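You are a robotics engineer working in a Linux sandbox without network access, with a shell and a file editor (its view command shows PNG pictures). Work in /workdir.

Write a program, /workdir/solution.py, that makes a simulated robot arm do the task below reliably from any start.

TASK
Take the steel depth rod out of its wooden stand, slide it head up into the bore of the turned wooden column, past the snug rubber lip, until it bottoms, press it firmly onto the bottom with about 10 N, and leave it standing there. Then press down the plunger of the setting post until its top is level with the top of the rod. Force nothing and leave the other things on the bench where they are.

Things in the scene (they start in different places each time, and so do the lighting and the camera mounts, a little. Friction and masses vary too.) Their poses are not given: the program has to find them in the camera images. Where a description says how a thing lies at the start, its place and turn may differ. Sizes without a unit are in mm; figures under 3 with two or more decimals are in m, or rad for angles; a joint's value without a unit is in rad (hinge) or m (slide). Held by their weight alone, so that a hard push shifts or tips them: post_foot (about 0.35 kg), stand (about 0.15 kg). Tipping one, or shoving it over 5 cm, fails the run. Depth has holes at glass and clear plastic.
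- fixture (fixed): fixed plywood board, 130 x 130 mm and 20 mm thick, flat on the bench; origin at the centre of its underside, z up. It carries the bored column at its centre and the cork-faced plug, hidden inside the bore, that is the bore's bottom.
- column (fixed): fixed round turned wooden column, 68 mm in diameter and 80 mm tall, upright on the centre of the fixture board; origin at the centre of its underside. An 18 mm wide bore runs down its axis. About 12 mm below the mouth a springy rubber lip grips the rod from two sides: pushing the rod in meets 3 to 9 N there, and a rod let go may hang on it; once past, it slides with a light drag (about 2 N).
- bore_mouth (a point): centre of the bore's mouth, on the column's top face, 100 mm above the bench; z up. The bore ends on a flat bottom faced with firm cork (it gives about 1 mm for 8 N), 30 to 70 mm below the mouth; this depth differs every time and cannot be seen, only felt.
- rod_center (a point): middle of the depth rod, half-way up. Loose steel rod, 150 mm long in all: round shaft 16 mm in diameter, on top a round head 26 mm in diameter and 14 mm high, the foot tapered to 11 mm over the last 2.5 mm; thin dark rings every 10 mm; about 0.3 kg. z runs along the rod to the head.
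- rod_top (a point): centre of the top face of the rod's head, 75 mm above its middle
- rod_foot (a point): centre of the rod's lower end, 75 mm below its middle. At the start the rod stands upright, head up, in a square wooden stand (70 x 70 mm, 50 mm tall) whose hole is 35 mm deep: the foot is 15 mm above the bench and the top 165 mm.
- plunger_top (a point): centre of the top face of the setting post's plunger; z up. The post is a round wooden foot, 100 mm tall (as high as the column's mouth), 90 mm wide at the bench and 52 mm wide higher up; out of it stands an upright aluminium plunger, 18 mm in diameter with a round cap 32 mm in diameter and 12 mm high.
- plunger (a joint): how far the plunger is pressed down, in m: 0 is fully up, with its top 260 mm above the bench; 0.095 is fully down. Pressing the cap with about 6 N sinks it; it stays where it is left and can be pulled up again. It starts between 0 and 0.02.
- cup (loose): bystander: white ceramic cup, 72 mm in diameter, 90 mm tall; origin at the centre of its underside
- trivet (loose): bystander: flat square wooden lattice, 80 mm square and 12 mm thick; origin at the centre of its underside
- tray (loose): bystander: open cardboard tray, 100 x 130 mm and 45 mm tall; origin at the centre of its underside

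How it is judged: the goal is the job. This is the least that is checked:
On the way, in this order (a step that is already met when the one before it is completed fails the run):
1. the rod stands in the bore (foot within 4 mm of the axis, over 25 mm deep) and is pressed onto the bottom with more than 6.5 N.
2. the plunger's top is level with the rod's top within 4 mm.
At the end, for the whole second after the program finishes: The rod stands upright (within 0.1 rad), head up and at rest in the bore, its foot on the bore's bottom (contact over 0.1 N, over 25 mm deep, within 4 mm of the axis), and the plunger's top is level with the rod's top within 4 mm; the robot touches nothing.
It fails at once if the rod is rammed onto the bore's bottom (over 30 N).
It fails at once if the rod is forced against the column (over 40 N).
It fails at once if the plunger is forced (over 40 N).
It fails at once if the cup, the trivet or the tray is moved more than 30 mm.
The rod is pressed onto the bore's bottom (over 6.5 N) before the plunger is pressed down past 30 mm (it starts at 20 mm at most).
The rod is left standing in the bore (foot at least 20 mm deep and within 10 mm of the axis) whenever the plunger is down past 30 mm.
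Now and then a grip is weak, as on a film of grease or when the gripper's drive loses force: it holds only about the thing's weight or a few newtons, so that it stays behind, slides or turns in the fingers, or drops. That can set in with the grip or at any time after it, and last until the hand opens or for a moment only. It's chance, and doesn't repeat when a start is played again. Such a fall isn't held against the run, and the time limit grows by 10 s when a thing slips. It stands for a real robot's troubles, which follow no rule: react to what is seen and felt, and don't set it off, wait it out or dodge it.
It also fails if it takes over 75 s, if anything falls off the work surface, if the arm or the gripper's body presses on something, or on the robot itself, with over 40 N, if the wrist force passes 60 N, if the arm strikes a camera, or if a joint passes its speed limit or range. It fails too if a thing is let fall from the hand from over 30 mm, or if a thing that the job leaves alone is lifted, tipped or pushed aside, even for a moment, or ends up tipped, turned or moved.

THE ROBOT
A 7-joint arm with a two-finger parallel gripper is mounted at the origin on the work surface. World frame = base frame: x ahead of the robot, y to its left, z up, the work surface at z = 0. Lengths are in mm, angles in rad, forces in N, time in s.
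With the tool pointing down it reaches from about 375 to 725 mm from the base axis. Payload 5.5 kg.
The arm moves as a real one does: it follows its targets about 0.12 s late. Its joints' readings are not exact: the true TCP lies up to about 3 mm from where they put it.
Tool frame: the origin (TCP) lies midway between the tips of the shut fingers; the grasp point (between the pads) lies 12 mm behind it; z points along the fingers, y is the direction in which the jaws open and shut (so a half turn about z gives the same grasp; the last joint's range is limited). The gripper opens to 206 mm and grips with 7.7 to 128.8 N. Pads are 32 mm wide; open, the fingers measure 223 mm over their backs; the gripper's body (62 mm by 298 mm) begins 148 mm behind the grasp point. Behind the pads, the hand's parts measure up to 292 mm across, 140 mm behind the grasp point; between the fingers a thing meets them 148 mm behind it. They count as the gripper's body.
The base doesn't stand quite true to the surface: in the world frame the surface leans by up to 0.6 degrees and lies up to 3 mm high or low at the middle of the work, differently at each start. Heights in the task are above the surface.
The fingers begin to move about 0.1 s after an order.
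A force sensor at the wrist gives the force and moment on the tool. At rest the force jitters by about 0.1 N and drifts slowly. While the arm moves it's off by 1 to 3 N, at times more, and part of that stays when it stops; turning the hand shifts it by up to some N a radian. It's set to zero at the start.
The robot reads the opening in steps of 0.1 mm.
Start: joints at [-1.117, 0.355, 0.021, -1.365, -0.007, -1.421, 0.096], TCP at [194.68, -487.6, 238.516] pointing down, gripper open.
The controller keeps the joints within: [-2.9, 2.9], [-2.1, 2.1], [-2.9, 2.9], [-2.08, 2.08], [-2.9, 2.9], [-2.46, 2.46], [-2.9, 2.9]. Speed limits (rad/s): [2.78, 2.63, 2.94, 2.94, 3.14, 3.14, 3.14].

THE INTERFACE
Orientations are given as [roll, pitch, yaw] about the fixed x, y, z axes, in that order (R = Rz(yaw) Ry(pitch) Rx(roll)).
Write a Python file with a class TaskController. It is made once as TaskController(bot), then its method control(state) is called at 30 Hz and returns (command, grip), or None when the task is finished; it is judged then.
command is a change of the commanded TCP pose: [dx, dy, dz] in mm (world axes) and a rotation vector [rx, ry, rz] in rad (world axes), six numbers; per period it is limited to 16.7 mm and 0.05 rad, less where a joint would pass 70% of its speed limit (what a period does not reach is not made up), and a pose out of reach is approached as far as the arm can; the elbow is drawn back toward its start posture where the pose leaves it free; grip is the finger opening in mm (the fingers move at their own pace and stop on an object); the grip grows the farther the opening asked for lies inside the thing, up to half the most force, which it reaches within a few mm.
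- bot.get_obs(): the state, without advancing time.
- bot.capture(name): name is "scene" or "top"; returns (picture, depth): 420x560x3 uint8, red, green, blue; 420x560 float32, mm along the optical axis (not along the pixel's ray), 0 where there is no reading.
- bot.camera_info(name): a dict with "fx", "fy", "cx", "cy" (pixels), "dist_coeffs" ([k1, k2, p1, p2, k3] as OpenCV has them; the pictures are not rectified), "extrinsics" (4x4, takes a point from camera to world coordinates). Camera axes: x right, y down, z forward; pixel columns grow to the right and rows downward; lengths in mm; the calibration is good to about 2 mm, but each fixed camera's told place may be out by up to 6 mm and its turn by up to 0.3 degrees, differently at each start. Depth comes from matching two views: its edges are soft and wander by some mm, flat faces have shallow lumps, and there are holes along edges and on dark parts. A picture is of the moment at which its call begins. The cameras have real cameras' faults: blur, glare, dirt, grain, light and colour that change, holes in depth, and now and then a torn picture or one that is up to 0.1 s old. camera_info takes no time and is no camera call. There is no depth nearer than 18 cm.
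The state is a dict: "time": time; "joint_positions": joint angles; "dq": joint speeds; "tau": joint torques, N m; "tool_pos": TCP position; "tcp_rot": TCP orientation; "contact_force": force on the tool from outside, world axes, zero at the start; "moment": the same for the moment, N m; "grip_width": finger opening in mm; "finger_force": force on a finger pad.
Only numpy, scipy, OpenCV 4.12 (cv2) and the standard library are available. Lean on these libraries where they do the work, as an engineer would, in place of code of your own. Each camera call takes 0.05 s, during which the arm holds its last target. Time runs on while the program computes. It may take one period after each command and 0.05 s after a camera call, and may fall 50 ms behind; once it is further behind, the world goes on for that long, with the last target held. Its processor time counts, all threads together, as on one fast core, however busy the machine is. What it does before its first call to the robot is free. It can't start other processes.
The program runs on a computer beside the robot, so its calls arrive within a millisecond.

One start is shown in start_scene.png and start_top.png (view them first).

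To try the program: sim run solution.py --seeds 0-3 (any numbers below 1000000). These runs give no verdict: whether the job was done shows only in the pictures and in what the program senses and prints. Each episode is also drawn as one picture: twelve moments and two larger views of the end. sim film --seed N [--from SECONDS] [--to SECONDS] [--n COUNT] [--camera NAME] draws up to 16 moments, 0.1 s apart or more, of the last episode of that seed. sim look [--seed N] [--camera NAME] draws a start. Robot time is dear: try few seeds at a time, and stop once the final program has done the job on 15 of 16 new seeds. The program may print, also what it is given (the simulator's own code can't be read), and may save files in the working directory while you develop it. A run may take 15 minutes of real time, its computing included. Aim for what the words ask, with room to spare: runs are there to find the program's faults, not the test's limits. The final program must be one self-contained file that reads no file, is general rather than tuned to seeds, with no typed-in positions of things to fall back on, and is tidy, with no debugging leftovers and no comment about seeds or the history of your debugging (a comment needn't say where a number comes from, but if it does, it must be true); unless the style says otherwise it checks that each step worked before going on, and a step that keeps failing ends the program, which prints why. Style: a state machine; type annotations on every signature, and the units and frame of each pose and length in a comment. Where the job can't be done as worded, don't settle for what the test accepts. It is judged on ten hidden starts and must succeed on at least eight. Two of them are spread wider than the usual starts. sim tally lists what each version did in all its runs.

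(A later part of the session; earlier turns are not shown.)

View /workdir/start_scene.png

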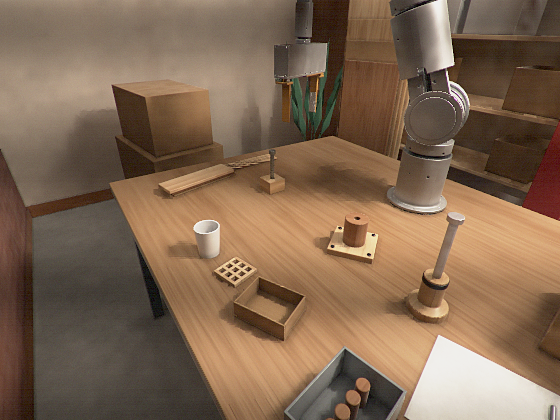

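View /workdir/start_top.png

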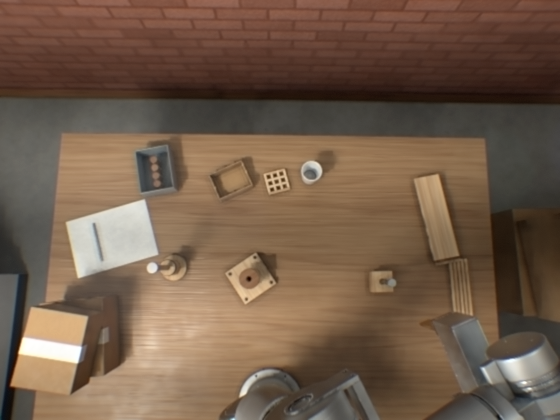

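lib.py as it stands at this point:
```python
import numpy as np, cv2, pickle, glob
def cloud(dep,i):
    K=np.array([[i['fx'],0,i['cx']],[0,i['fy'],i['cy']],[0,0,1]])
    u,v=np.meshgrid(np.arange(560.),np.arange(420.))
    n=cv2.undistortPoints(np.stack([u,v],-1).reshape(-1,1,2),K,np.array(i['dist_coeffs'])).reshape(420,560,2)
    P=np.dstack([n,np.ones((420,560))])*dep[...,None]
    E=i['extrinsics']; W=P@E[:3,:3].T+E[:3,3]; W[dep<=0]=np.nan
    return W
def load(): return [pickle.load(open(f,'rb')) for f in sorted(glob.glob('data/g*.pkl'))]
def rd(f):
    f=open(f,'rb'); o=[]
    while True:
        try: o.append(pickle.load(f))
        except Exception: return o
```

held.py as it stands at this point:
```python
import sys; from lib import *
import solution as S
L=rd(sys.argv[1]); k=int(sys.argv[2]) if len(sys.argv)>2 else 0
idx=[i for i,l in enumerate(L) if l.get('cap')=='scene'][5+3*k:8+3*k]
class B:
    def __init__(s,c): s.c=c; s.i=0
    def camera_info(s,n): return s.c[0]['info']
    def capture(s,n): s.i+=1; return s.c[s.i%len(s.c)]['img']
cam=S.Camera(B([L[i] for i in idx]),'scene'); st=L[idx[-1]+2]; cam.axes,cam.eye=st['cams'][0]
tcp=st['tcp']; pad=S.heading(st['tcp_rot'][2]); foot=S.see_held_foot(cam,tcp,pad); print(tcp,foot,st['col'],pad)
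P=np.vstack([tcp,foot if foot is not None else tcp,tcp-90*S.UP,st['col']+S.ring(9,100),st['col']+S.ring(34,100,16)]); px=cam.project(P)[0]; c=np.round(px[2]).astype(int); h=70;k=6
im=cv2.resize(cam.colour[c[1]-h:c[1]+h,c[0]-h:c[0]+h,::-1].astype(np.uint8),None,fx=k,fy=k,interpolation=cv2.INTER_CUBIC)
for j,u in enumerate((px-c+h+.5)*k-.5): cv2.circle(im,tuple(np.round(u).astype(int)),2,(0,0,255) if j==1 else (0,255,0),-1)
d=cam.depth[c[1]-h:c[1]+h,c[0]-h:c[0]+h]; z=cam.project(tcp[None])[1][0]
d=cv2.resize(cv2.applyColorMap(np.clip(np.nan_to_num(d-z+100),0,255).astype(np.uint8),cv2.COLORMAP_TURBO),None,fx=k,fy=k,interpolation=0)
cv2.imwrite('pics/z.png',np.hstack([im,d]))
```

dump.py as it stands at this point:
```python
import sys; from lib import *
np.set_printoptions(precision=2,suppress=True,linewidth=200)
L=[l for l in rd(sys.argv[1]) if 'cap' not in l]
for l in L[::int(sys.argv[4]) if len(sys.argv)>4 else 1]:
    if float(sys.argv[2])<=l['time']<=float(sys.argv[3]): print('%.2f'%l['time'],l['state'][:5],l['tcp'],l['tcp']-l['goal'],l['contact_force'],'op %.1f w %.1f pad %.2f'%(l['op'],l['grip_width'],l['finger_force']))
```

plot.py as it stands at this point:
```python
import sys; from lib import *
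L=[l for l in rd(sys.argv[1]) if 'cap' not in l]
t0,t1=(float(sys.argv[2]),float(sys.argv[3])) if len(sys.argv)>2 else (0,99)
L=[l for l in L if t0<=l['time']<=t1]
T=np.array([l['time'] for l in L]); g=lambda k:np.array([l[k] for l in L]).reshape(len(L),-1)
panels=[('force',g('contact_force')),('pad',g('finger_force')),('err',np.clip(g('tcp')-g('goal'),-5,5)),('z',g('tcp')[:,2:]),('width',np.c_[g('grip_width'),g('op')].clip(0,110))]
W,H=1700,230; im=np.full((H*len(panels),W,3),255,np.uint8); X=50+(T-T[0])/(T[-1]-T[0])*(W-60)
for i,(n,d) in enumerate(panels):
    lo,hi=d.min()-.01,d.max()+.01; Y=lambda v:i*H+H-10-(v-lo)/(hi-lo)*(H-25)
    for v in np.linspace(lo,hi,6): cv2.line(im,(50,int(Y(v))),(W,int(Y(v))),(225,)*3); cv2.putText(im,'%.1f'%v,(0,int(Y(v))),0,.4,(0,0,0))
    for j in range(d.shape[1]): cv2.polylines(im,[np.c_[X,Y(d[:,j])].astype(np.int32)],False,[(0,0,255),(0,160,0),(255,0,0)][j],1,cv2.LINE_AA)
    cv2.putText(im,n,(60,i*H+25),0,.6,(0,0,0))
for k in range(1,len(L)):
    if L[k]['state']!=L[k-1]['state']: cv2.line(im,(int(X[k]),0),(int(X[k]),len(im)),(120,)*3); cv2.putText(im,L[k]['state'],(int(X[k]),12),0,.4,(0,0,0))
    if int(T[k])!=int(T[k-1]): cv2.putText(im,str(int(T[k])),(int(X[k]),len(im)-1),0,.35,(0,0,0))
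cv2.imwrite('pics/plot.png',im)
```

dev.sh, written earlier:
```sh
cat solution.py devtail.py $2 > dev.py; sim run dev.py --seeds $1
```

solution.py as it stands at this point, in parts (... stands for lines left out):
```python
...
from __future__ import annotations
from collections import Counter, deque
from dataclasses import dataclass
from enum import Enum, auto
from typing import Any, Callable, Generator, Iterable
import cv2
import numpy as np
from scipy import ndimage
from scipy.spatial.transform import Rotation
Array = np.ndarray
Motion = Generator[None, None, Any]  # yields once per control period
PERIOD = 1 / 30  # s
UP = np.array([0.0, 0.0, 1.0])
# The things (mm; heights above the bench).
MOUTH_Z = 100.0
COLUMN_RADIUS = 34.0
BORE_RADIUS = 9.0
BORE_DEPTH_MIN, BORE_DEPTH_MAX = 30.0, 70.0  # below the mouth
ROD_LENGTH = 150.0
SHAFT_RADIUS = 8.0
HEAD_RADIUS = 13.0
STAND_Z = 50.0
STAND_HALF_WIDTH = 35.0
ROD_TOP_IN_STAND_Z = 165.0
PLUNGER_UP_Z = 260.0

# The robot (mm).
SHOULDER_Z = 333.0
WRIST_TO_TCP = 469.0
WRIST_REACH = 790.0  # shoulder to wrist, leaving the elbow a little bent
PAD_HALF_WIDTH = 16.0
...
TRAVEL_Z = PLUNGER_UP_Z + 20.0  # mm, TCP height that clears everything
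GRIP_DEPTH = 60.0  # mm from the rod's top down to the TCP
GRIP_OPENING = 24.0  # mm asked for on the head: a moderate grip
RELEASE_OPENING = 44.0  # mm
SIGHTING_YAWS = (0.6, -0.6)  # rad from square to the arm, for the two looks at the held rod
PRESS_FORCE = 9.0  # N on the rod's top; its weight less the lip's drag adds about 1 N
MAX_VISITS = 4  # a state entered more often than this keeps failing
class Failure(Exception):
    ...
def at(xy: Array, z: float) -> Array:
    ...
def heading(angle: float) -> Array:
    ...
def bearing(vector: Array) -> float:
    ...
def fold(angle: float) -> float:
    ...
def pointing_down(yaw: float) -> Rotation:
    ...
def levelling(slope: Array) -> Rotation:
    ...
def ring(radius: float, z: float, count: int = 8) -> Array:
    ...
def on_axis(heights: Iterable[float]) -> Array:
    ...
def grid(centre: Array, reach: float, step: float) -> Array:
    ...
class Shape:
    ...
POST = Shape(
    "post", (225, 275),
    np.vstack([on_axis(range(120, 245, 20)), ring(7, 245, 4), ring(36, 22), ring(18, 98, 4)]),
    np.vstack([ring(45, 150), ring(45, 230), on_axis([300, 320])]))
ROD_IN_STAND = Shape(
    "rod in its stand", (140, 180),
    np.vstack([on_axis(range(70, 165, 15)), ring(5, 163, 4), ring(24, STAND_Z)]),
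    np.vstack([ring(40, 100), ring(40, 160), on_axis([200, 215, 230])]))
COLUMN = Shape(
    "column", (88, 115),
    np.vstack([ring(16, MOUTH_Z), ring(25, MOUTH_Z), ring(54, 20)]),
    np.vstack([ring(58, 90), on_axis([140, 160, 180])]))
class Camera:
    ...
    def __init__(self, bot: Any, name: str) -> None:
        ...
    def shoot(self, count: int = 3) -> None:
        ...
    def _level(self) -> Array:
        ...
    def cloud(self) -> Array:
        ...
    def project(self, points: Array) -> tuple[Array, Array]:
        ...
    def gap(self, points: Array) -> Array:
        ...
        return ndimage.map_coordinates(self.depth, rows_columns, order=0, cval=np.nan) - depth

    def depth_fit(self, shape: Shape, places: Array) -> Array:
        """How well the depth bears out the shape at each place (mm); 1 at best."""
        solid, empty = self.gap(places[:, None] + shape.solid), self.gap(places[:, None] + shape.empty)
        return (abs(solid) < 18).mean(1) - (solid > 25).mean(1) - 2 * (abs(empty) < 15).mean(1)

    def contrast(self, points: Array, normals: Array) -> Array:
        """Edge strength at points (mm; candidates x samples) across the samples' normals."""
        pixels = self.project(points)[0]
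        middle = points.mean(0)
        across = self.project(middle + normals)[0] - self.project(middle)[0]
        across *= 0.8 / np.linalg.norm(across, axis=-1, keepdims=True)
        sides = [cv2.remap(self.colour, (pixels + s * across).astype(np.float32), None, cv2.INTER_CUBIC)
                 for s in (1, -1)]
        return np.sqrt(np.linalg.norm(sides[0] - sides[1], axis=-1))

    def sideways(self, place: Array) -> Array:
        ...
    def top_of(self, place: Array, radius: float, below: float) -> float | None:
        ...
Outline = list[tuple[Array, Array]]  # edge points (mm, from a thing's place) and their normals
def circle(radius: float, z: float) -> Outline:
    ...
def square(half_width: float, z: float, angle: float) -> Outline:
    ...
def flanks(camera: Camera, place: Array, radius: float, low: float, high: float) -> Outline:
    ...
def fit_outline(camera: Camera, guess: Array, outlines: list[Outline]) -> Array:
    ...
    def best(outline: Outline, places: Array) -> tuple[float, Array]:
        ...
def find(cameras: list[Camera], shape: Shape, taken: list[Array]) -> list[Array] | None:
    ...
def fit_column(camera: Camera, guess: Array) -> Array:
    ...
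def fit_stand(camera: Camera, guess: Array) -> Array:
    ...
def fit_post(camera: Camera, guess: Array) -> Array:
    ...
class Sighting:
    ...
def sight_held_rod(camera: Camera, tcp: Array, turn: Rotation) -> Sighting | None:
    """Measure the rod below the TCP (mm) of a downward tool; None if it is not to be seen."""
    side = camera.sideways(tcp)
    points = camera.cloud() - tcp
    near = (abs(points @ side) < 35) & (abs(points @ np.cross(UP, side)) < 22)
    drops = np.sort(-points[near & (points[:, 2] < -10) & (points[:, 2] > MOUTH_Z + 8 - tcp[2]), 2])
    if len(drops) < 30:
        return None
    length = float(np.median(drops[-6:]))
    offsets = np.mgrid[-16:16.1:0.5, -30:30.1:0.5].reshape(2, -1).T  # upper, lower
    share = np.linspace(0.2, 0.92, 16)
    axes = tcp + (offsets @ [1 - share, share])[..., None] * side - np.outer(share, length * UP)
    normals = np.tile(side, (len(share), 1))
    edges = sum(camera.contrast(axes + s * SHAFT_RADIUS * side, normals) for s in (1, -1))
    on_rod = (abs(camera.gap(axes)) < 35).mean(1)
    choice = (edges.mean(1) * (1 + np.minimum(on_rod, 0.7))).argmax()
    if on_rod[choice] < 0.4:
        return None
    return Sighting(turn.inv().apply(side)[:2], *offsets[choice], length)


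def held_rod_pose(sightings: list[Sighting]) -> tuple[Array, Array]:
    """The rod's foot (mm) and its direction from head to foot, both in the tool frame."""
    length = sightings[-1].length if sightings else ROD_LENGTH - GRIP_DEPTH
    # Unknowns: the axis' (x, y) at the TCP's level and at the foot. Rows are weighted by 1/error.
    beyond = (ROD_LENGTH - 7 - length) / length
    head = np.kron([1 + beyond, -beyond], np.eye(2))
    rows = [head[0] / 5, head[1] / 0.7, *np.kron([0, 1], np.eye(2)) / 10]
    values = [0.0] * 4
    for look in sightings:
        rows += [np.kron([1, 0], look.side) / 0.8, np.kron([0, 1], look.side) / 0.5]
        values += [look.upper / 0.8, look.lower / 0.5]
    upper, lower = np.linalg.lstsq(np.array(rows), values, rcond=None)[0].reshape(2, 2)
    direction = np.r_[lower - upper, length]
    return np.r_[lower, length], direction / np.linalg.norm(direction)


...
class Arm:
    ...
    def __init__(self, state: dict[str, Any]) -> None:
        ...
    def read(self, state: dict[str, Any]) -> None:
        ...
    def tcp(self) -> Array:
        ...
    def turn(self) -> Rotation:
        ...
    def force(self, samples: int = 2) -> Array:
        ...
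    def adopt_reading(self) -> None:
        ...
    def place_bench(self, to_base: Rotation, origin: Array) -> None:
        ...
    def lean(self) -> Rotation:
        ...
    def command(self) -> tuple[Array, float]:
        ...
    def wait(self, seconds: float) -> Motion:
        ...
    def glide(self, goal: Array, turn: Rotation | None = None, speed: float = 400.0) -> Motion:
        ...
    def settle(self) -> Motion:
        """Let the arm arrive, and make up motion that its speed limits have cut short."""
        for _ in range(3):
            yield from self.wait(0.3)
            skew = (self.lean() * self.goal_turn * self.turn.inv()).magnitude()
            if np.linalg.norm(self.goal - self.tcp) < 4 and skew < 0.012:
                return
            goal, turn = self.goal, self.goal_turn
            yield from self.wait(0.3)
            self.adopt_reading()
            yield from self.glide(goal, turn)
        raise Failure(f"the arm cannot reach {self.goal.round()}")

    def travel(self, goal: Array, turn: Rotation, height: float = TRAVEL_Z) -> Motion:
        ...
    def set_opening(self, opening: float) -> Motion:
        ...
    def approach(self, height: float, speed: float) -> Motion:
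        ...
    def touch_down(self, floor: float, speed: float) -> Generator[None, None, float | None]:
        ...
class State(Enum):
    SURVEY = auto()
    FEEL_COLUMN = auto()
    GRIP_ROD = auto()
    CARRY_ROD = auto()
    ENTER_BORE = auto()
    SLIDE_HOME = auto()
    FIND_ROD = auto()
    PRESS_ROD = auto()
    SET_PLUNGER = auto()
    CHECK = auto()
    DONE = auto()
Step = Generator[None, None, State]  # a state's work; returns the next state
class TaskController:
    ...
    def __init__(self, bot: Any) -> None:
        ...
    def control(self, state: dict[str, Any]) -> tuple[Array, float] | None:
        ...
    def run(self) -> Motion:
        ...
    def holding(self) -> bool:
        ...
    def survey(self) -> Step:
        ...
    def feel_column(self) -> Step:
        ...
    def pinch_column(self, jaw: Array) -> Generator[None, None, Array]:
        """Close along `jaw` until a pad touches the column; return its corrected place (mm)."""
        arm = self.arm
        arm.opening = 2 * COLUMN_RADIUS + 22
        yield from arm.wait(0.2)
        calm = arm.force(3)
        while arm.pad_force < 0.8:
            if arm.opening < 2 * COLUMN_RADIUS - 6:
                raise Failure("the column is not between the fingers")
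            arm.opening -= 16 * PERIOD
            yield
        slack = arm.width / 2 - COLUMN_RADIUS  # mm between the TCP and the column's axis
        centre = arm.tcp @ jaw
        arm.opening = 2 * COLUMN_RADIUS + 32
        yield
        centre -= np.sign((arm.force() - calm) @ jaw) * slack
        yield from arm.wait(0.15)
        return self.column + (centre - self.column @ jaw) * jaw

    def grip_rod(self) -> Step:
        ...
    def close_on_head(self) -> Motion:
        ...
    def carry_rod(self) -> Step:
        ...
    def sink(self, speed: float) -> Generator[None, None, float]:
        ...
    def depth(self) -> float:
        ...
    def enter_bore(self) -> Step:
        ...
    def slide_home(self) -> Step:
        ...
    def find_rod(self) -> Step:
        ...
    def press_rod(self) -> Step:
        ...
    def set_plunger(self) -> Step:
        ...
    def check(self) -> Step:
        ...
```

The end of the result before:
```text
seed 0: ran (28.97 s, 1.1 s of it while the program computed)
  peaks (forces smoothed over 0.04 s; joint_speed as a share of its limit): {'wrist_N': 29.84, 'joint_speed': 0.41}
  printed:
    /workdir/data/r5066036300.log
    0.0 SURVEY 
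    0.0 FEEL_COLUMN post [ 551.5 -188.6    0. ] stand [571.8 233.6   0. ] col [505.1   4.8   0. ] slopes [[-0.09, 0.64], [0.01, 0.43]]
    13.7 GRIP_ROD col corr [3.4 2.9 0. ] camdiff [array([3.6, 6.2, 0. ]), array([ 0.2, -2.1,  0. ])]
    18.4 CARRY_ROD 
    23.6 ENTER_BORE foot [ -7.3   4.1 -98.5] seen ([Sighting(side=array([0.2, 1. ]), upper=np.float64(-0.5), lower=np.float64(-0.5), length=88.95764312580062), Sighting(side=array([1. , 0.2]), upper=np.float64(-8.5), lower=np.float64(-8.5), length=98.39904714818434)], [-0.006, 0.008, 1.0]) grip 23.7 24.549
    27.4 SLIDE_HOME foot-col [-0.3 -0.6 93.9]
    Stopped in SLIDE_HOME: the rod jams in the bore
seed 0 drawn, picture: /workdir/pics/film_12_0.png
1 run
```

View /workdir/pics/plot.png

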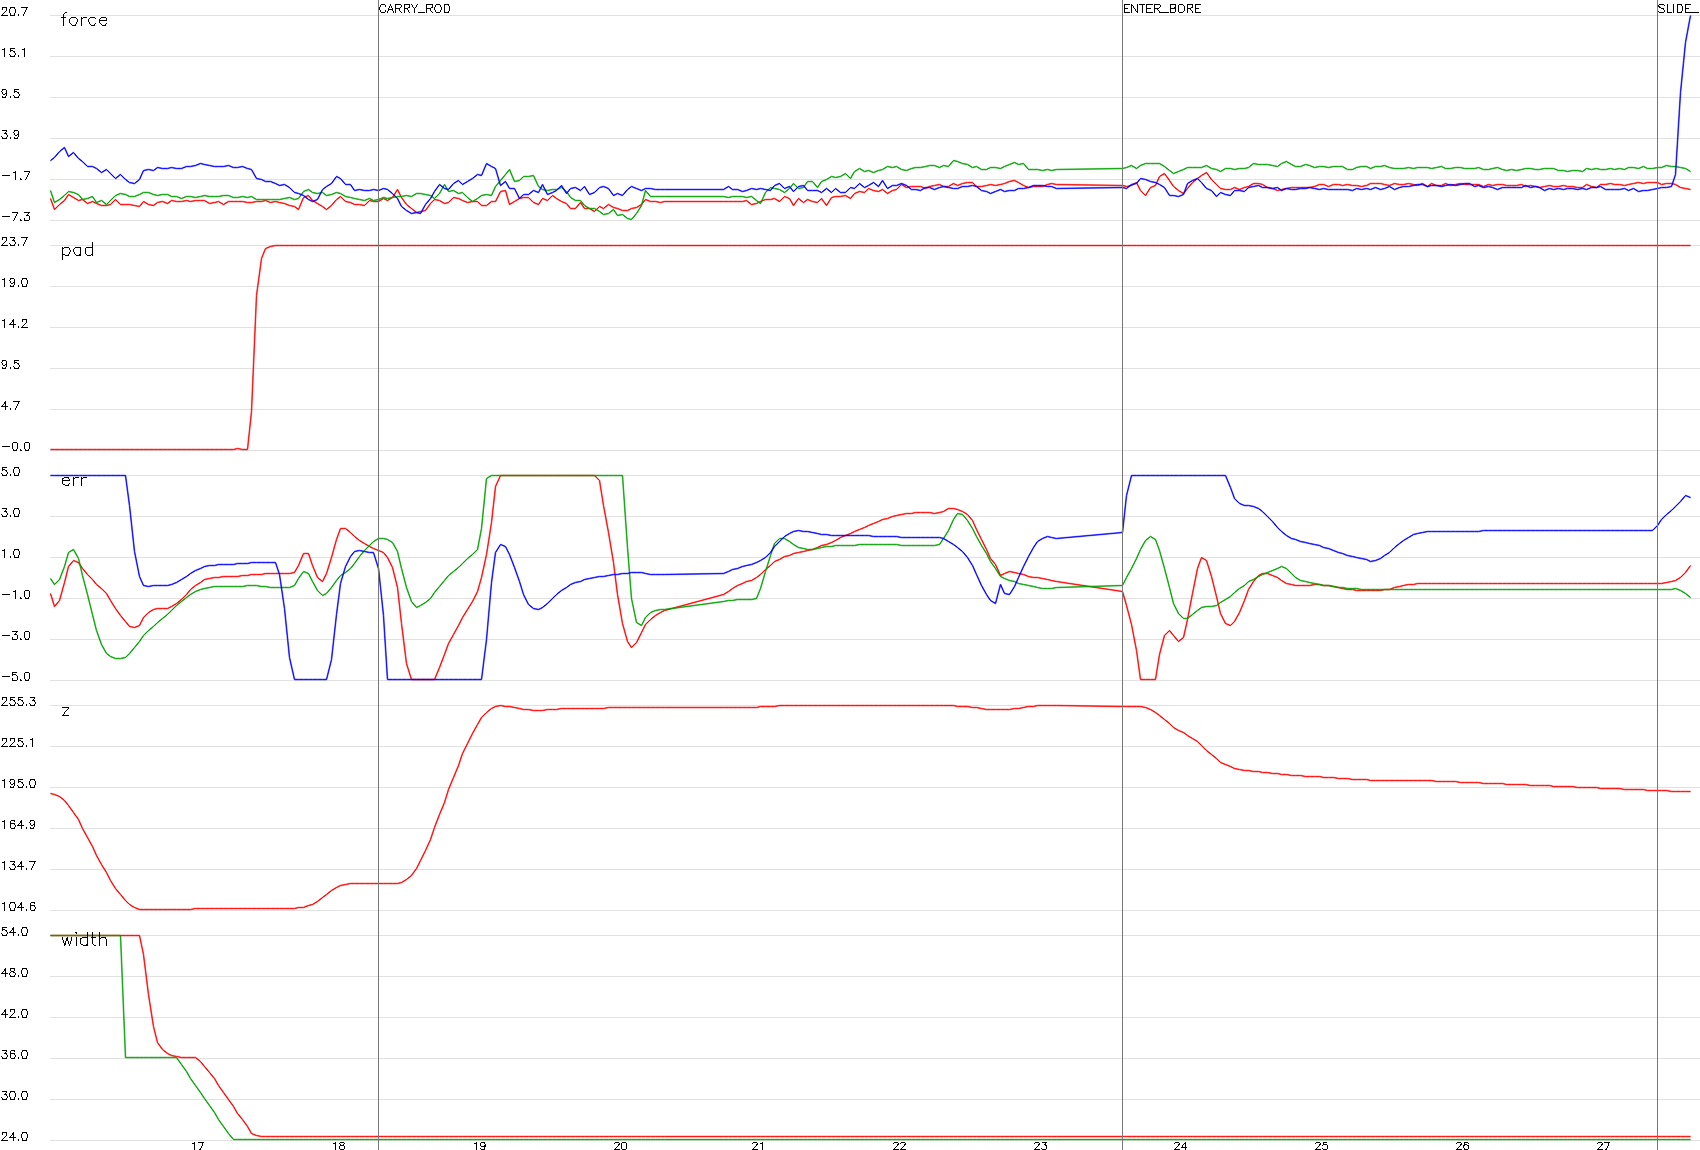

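```bash
cd /workdir; cat > held.py <<'E'
import sys; from lib import *
import solution as S
from scipy.spatial.transform import Rotation as Ro
class B:
    def __init__(s,c): s.c=c; s.i=0
    def camera_info(s,n): return s.c[0]['info']
    def capture(s,n): s.i+=1; return s.c[s.i%len(s.c)]['img']
rows=[]
for f in sys.argv[1:]:
  L=rd(f); row=[]
  for k in (0,1):
    idx=[i for i,l in enumerate(L) if l.get('cap')=='scene'][5+3*k:8+3*k]
    cam=S.Camera(B([L[i] for i in idx]),'scene'); st=L[idx[-1]+2]; st0=L[idx[0]-1]; cam.axes,cam.eye=st['cams'][0]
    tcp=st['tcp']; r=Ro.from_euler('xyz',st['tcp_rot']); sg=S.sight_held_rod(cam,tcp,r); print(st0['tcp'],tcp,sg,st['tcp_rot'])
    side=cam.sideways(tcp)
    P=np.vstack([tcp-90*S.UP,tcp,st['col']+S.ring(9,100),st['col']+S.ring(34,100,16)]+[tcp+(sg.upper+e)*side for e in(-8,8)]+[tcp+(sg.lower+e)*side-sg.length*S.UP for e in(-8,8)]); px=cam.project(P)[0]; c=np.round(px[0]).astype(int); h=55;k=4
    im=cv2.resize(cam.colour[c[1]-h:c[1]+h,c[0]-h:c[0]+h,::-1].astype(np.uint8),None,fx=k,fy=k,interpolation=cv2.INTER_CUBIC)
    d=cam.depth[c[1]-h:c[1]+h,c[0]-h:c[0]+h]; z=cam.project(tcp[None])[1][0]
    d=cv2.resize(cv2.applyColorMap(np.clip(np.nan_to_num(d-z+100),0,255).astype(np.uint8),cv2.COLORMAP_TURBO),None,fx=k,fy=k,interpolation=0)
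    for m in (im,d):
        for j,u in enumerate((px-c+h+.5)*k-.5): cv2.circle(m,tuple(np.round(u).astype(int)),2,(255,0,0) if j>=len(px)-4 else (0,255,0),-1)
    row+=[im,d]
  rows.append(np.hstack(row))
cv2.imwrite('pics/z.png',np.vstack(rows))
E
f=$(ls -t data/r*.log|head -1); python3 held.py $f;  python3 dump.py $f 27.2 28
```

View /workdir/pics/z.png

```text
[506.77004065   6.15814647 253.14151916] [507.67599809   6.57085665 253.19737291] Sighting(side=array([0.19725352, 0.98032511]), upper=np.float64(-0.5), lower=np.float64(-0.5), length=89.01144783774546) [-3.13318932 -0.00460107  0.61365675]
[508.36922441   7.20338579 254.96789378] [508.06081445   7.20724014 254.52919543] Sighting(side=array([0.98491843, 0.1729349 ]), upper=np.float64(-8.0), lower=np.float64(-8.5), length=95.97466370764377) [-3.13347236  0.00406017 -0.58493611]
27.20 ENTER [515.46   3.05 193.4 ] [-0.29 -0.57  2.29] [-2.67 -0.41 -3.07] op 24.0 w 24.5 pad 23.70
27.23 ENTER [515.46   3.05 193.25] [-0.29 -0.57  2.29] [-2.5  -0.1  -3.36] op 24.0 w 24.5 pad 23.70
27.27 ENTER [515.47   3.04 193.1 ] [-0.29 -0.58  2.3 ] [-2.35 -0.12 -3.1 ] op 24.0 w 24.5 pad 23.70
27.30 ENTER [515.46   3.04 192.95] [-0.29 -0.58  2.29] [-2.2  -0.27 -3.42] op 24.0 w 24.5 pad 23.70
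27.33 ENTER [515.46   3.05 192.8 ] [-0.29 -0.57  2.3 ] [-2.34 -0.06 -3.31] op 24.0 w 24.5 pad 23.70
27.37 ENTER [515.47   3.05 192.66] [-0.29 -0.58  2.3 ] [-2.28 -0.31 -3.36] op 24.0 w 24.5 pad 23.70
27.40 ENTER [515.46   3.05 192.51] [-0.29 -0.58  2.31] [-2.2  -0.25 -3.15] op 24.0 w 24.5 pad 23.70
27.43 SLIDE [515.47   3.05 192.37] [-0.28 -0.57  2.57] [-2.18 -0.18 -2.98] op 24.0 w 24.5 pad 23.70
27.47 SLIDE [515.47   3.05 192.22] [-0.28 -0.57  2.82] [-2.44 -0.1  -2.94] op 24.0 w 24.5 pad 23.70
27.50 SLIDE [515.49   3.05 192.07] [-0.26 -0.57  3.07] [-2.33  0.07 -2.85] op 24.0 w 24.5 pad 23.70
27.53 SLIDE [515.54   3.06 191.9 ] [-0.22 -0.57  3.3 ] [-2.33 -0.07 -2.74] op 24.0 w 24.5 pad 23.70
27.57 SLIDE [515.62   3.07 191.69] [-0.13 -0.56  3.49] [-2.56 -0.04 -1.06] op 24.0 w 24.5 pad 23.71
27.60 SLIDE [515.77   3.   191.52] [ 0.02 -0.62  3.72] [-2.88 -0.19 10.12] op 24.0 w 24.5 pad 23.71
27.63 SLIDE [516.01   2.85 191.4 ] [ 0.26 -0.77  4.  ] [-3.07 -0.28 16.95] op 24.0 w 24.5 pad 23.71
27.67 SLIDE [516.33   2.66 191.33] [ 0.58 -0.96  3.93] [-3.23 -0.68 20.68] op 24.0 w 24.5 pad 23.72
```

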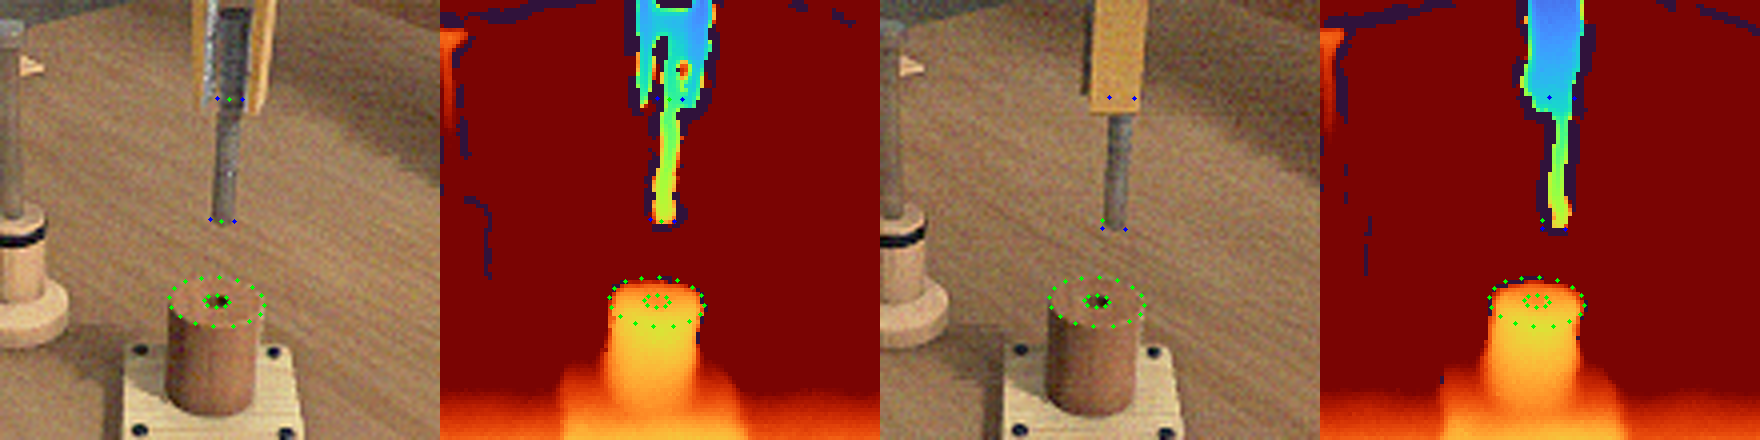

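```bash
cd /workdir; python3 - <<'E'
s=open('solution.py').read()
s=s.replace("centre -= np.sign(","centre += np.sign(")
s=s.replace("< 4 and skew < 0.012","< 6 and skew < 0.04")
a=s.index("    length = float(np.median(drops[-6:]))"); b=s.index("def held_rod_pose")
s=s[:a]+'''    length = float(np.median(drops[-6:]))

    # The axis is the line across a strip of offsets that has an edge on either side of it.
    ticks, share = np.arange(-32, 32.1, 0.5), np.linspace(0.2, 0.9, 20)
    strip = tcp + ticks[:, None, None] * side - np.outer(share, length * UP)
    normals = np.tile(side, (len(share), 1))
    edges = sum(camera.contrast(strip + s * SHAFT_RADIUS * side, normals) for s in (1, -1))
    ends = np.mgrid[32:len(ticks) - 32, :len(ticks)].reshape(2, -1).T  # indices into `ticks`
    lines = np.rint(ends @ [1 - share, share]).astype(int), np.arange(len(share))
    on_rod = (abs(camera.gap(strip)) < 35)[lines].mean(1)
    choice = (edges[lines].mean(1) * (1 + np.minimum(on_rod, 0.6))).argmax()
    if on_rod[choice] < 0.4:
        return None
    upper, lower = ticks[ends[choice]]

    # The foot is where the axis stops differing in colour from what lies beside it.
    drops = length + np.arange(-20, 20, 0.5)
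    axis = tcp + np.outer(upper + (lower - upper) * drops / length, side) - np.outer(drops, UP)
    tones = camera.tone(camera.project(axis + np.array([-14, -3, 0, 3, 14])[:, None, None] * side)[0])
    ridge = np.linalg.norm(tones[[0, 4]] - tones[1:4].mean(0), axis=-1).min(0)
    end = np.correlate(ridge, np.repeat([1, -1], 14), "valid").argmax() + 14
    sight = tcp - length * UP - camera.eye
    near_rim = FOOT_RADIUS * abs(sight[2]) / np.linalg.norm(sight[:2])  # seems to hang lower
    return Sighting(turn.inv().apply(side)[:2], upper, lower, drops[end] - near_rim)


'''+s[b:]
s=s.replace('''        sides = [cv2.remap(self.colour, (pixels + s * across).astype(np.float32), None, cv2.INTER_CUBIC)
                 for s in (1, -1)]
        return np.sqrt(np.linalg.norm(sides[0] - sides[1], axis=-1))
''','''        return np.sqrt(np.linalg.norm(self.tone(pixels + across) - self.tone(pixels - across), axis=-1))
''').replace('''    def contrast(''','''    def tone(self, pixels: Array) -> Array:
        """The colours at a two-dimensional array of pixels."""
        return cv2.remap(self.colour, pixels.astype(np.float32), None, cv2.INTER_CUBIC)

    def contrast(''').replace("HEAD_RADIUS = 13.0\n","HEAD_RADIUS = 13.0\nFOOT_RADIUS = 5.5\n")
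open('solution.py','w').write(s)
E
python3 held.py $(ls -t data/r*.log|head -1); sh dev.sh 0-1; python3 plot.py $(ls -t data/r*.log|head -1) 16 80
```

View /workdir/pics/plot.png

```text
[506.77004065   6.15814647 253.14151916] [507.67599809   6.57085665 253.19737291] Sighting(side=array([0.19725352, 0.98032511]), upper=np.float64(-0.5), lower=np.float64(-0.5), length=np.float64(89.1635407813819)) [-3.13318932 -0.00460107  0.61365675]
[508.36922441   7.20338579 254.96789378] [508.06081445   7.20724014 254.52919543] Sighting(side=array([0.98491843, 0.1729349 ]), upper=np.float64(-8.5), lower=np.float64(-8.5), length=np.float64(93.08469500617116)) [-3.13347236  0.00406017 -0.58493611]
seed 0: ran (42.23 s, 0.67 s of it while the program computed)
  peaks (forces smoothed over 0.04 s; joint_speed as a share of its limit): {'wrist_N': 9.27, 'joint_speed': 0.41}
  printed:
    /workdir/data/r5160790694.log
    0.0 SURVEY 
    0.0 FEEL_COLUMN post [ 551.5 -188.5    0. ] stand [571.6 233.6   0. ] col [505.1   4.8   0. ] slopes [[-0.09, 0.64], [0.02, 0.43]]
    13.6 GRIP_ROD col corr [-1.5 -4.8  0. ] camdiff [array([3.6, 6.1, 0. ]), array([ 0.8, -2.2,  0. ])]
    18.3 CARRY_ROD 
    22.5 ENTER_BORE foot [  2.1  -1.8 -90.5] seen ([Sighting(side=array([0.2, 1. ]), upper=np.float64(2.5), lower=np.float64(-0.5), length=np.float64(90.38104364362646)), Sighting(side=array([1. , 0.2]), upper=np.float64(2.5), lower=np.float64(1.5), length=np.float64(90.5218310539399))], [-0.012, -0.01, 1.0]) grip 23.6 24.549
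    26.0 SLIDE_HOME foot-col [ 0.1 -0.4 94. ]
    30.1 FIND_ROD tcp [501.8   1.1 142.2] tcp-col [ -1.8   1.1 142.2]
    31.4 PRESS_ROD top 198.6
    34.6 SET_PLUNGER top 200.7
    40.1 CHECK 
    tops [196.98651229704484, 201.19230124069225] 200.7313320104463
    40.9 DONE 
seed 1: ran (44.01 s, 0.78 s of it while the program computed)
  peaks (forces smoothed over 0.04 s; joint_speed as a share of its limit): {'wrist_N': 10.28, 'joint_speed': 0.61}
  printed:
    /workdir/data/r5160739590.log
    0.0 SURVEY 
    0.0 FEEL_COLUMN post [656.8 257.2   0. ] stand [ 455.  -319.8    0. ] col [617.6  70.6   0. ] slopes [[-0.26, 0.21], [-0.51, 0.32]]
    13.8 GRIP_ROD col corr [-0.6 -9.7  0. ] camdiff [array([-2. , -3.7,  0. ]), array([2.3, 4.6, 0. ])]
    19.3 CARRY_ROD 
    24.2 ENTER_BORE foot [  0.5  -0.4 -89.5] seen ([Sighting(side=array([0.1, 1. ]), upper=np.float64(1.5), lower=np.float64(-1.0), length=np.float64(87.84534359124403)), Sighting(side=array([1. , 0.2]), upper=np.float64(0.5), lower=np.float64(-1.0), length=np.float64(89.5422954486727))], [-0.017, -0.009, 1.0]) grip 23.6 24.549
    27.8 SLIDE_HOME foot-col [ 0.1 -0.5 94. ]
    32.1 FIND_ROD tcp [616.8  60.2 139.6] tcp-col [ -0.2  -0.8 139.6]
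    33.3 PRESS_ROD top 199.2
    36.4 SET_PLUNGER top 200.8
    41.9 CHECK 
    tops [199.06013795154394, 202.7544087578807] 200.84313052049308
    42.7 DONE 
seed 0 drawn, picture: /workdir/pics/film_14_0.png
seed 1 drawn, picture: /workdir/pics/film_14_1.png
2 run
```

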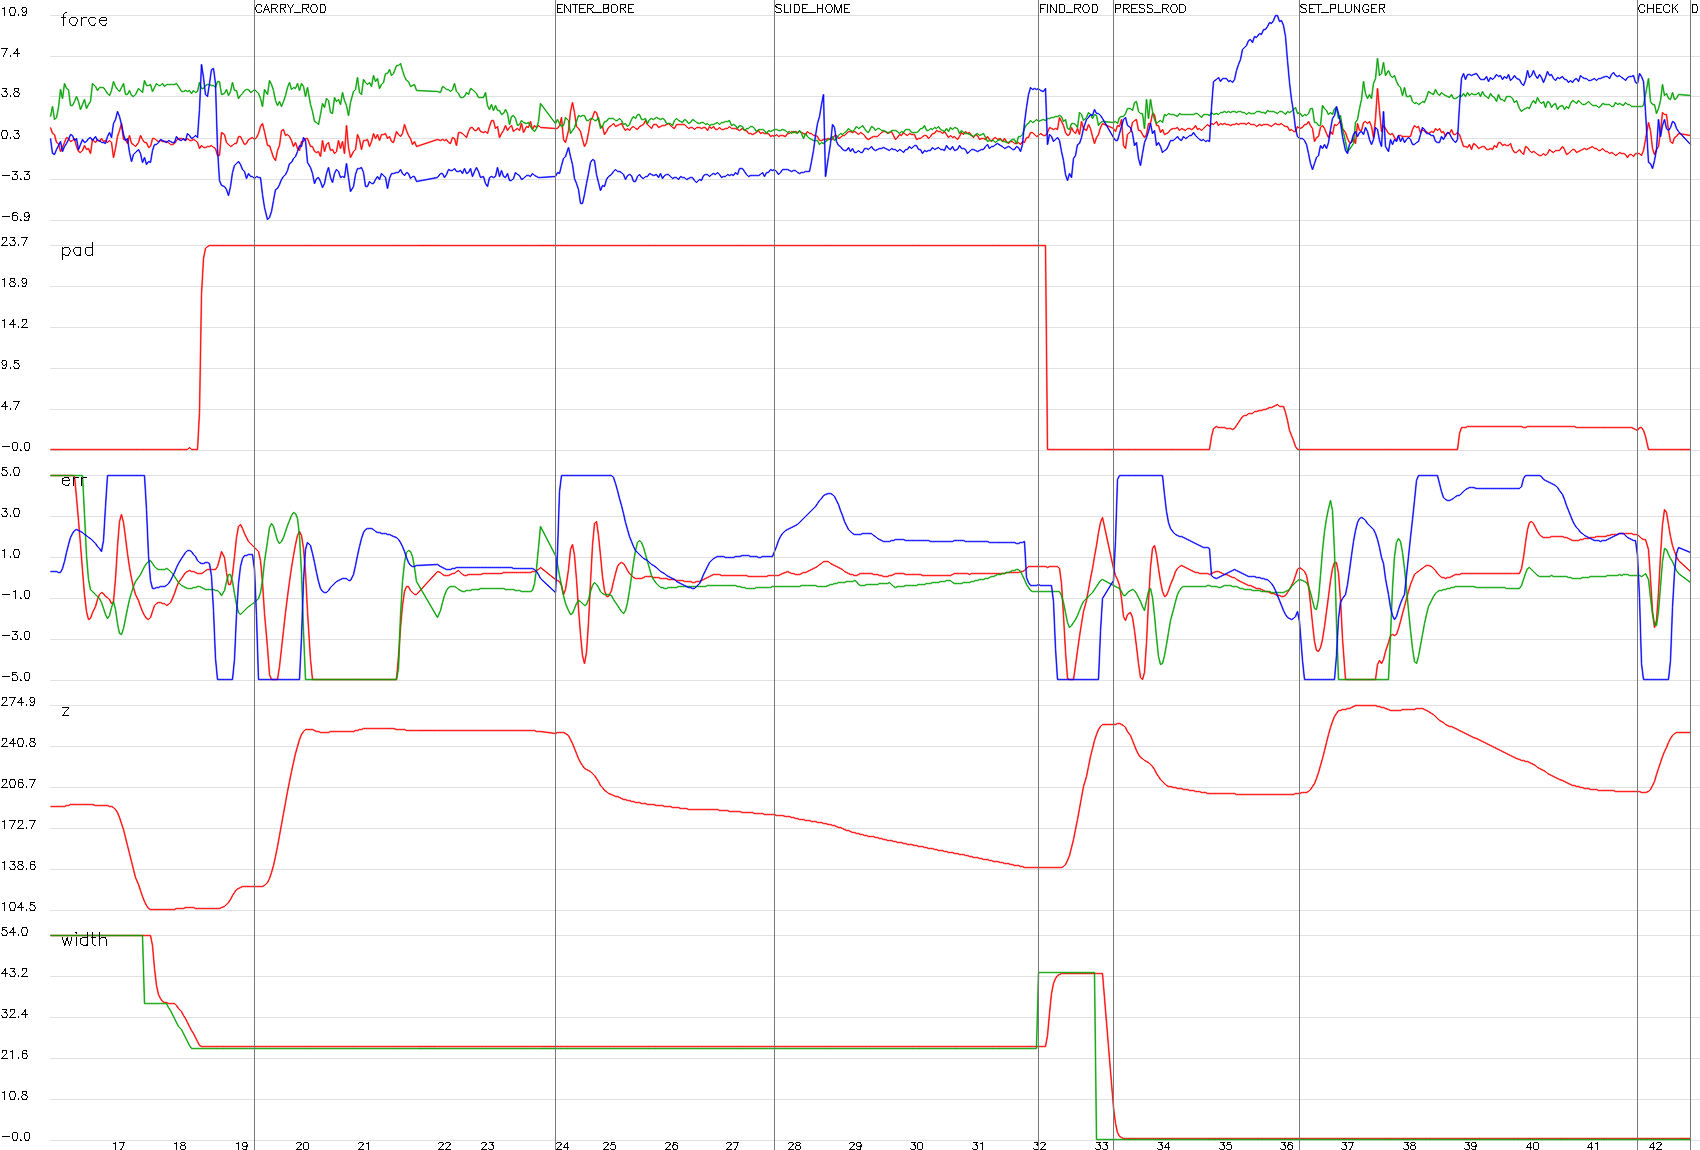

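```bash
cd /workdir; python3 held.py $(ls -t data/r*.log|head -2); python3 - <<'E'
from lib import *
np.set_printoptions(precision=3,suppress=True,linewidth=200)
for l in rd('data/r5160739590.log'):
    if 'cap' not in l and 39.6<l['time']<40.2: print(round(l['time'],2),l['goal'],l['tcp']-l['goal'],l['tcp_rot'],l['joint_positions'])
E
```

View /workdir/pics/z.png

View /workdir/pics/film_14_1.png

```text
[616.13958126  61.43724678 253.54358177] [617.25066477  58.9690798  253.62505827] Sighting(side=array([0.15480799, 0.98792791]), upper=np.float64(-0.5), lower=np.float64(-3.0), length=np.float64(88.39923583093687)) [-3.13617454e+00  2.48853566e-03  6.97245195e-01]
[617.33877786  62.38655129 253.12393261] [616.85278441  62.02550933 251.61143888] Sighting(side=array([0.97550536, 0.21974261]), upper=np.float64(0.0), lower=np.float64(-1.5), length=np.float64(89.21934491057034)) [-3.14146821  0.01034852 -0.50014642]
[501.81849385  -1.61552445 253.08369894] [502.50985683  -1.56204328 253.08436964] Sighting(side=array([0.21231947, 0.97717351]), upper=np.float64(2.0), lower=np.float64(-0.5), length=np.float64(90.3809253611125)) [-3.1333943  -0.00364411  0.59835345]
[506.77284799   2.66270344 254.79669039] [504.82661725   0.86853815 253.09167313] Sighting(side=array([0.98728948, 0.15880986]), upper=np.float64(2.5), lower=np.float64(1.5), length=np.float64(90.5274843349155)) [-3.13250788  0.00485604 -0.59894507]
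39.62 [656.136 247.461 232.833] [ 0.18  -0.508  4.333] [-3.135 -0.006  0.36 ] [ 0.307  0.752  0.326 -0.682 -0.218 -1.723  0.153]
39.66 [656.136 247.461 232.   ] [ 0.178 -0.508  4.329] [-3.135 -0.005  0.36 ] [ 0.307  0.753  0.325 -0.682 -0.217 -1.723  0.152]
39.69 [656.136 247.461 231.167] [ 0.18  -0.51   4.334] [-3.135 -0.004  0.36 ] [ 0.307  0.754  0.325 -0.682 -0.217 -1.723  0.152]
39.73 [656.136 247.461 230.333] [ 0.178 -0.515  4.336] [-3.135 -0.003  0.36 ] [ 0.307  0.756  0.324 -0.681 -0.217 -1.723  0.152]
39.76 [656.136 247.461 229.5  ] [ 0.18  -0.529  4.33 ] [-3.135 -0.003  0.36 ] [ 0.307  0.757  0.324 -0.681 -0.217 -1.723  0.152]
39.79 [656.136 247.461 228.667] [ 0.178 -0.529  4.33 ] [-3.135 -0.002  0.36 ] [ 0.308  0.758  0.323 -0.681 -0.217 -1.722  0.152]
39.83 [656.136 247.461 227.833] [ 0.173 -0.527  4.329] [-3.135 -0.001  0.36 ] [ 0.308  0.76   0.323 -0.681 -0.216 -1.722  0.152]
39.86 [656.136 247.461 227.   ] [ 0.171 -0.534  4.332] [-3.135  0.     0.36 ] [ 0.308  0.761  0.322 -0.681 -0.216 -1.722  0.152]
39.89 [656.136 247.461 226.167] [ 0.173 -0.537  4.329] [-3.135  0.001  0.36 ] [ 0.308  0.762  0.322 -0.681 -0.216 -1.722  0.152]
39.92 [656.136 247.461 225.333] [ 0.21  -0.518  4.333] [-3.135  0.002  0.36 ] [ 0.309  0.763  0.321 -0.681 -0.216 -1.721  0.152]
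39.96 [656.136 247.461 224.5  ] [ 0.453 -0.385  4.462] [-3.135  0.002  0.36 ] [ 0.309  0.764  0.321 -0.681 -0.215 -1.72   0.151]
39.99 [656.136 247.461 223.667] [ 0.995 -0.11   4.82 ] [-3.135  0.001  0.36 ] [ 0.309  0.765  0.32  -0.681 -0.215 -1.718  0.151]
40.02 [656.136 247.461 222.833] [1.724 0.207 5.35 ] [-3.134 -0.     0.36 ] [ 0.309  0.765  0.319 -0.681 -0.214 -1.716  0.151]
40.06 [656.136 247.461 222.   ] [2.338 0.434 5.819] [-3.134 -0.002  0.359] [ 0.309  0.765  0.317 -0.682 -0.213 -1.713  0.151]
40.09 [656.136 247.461 221.167] [2.668 0.479 6.013] [-3.134 -0.002  0.359] [ 0.309  0.765  0.316 -0.684 -0.212 -1.711  0.151]
40.12 [656.136 247.461 220.333] [2.735 0.413 5.992] [-3.134 -0.002  0.359] [ 0.31   0.765  0.314 -0.686 -0.211 -1.708  0.151]
40.16 [656.136 247.461 219.5  ] [2.623 0.301 5.808] [-3.134 -0.002  0.359] [ 0.31   0.765  0.313 -0.689 -0.21  -1.706  0.151]
40.19 [656.136 247.461 218.667] [2.44  0.186 5.557] [-3.134 -0.001  0.359] [ 0.31   0.765  0.311 -0.692 -0.209 -1.703  0.151]
```

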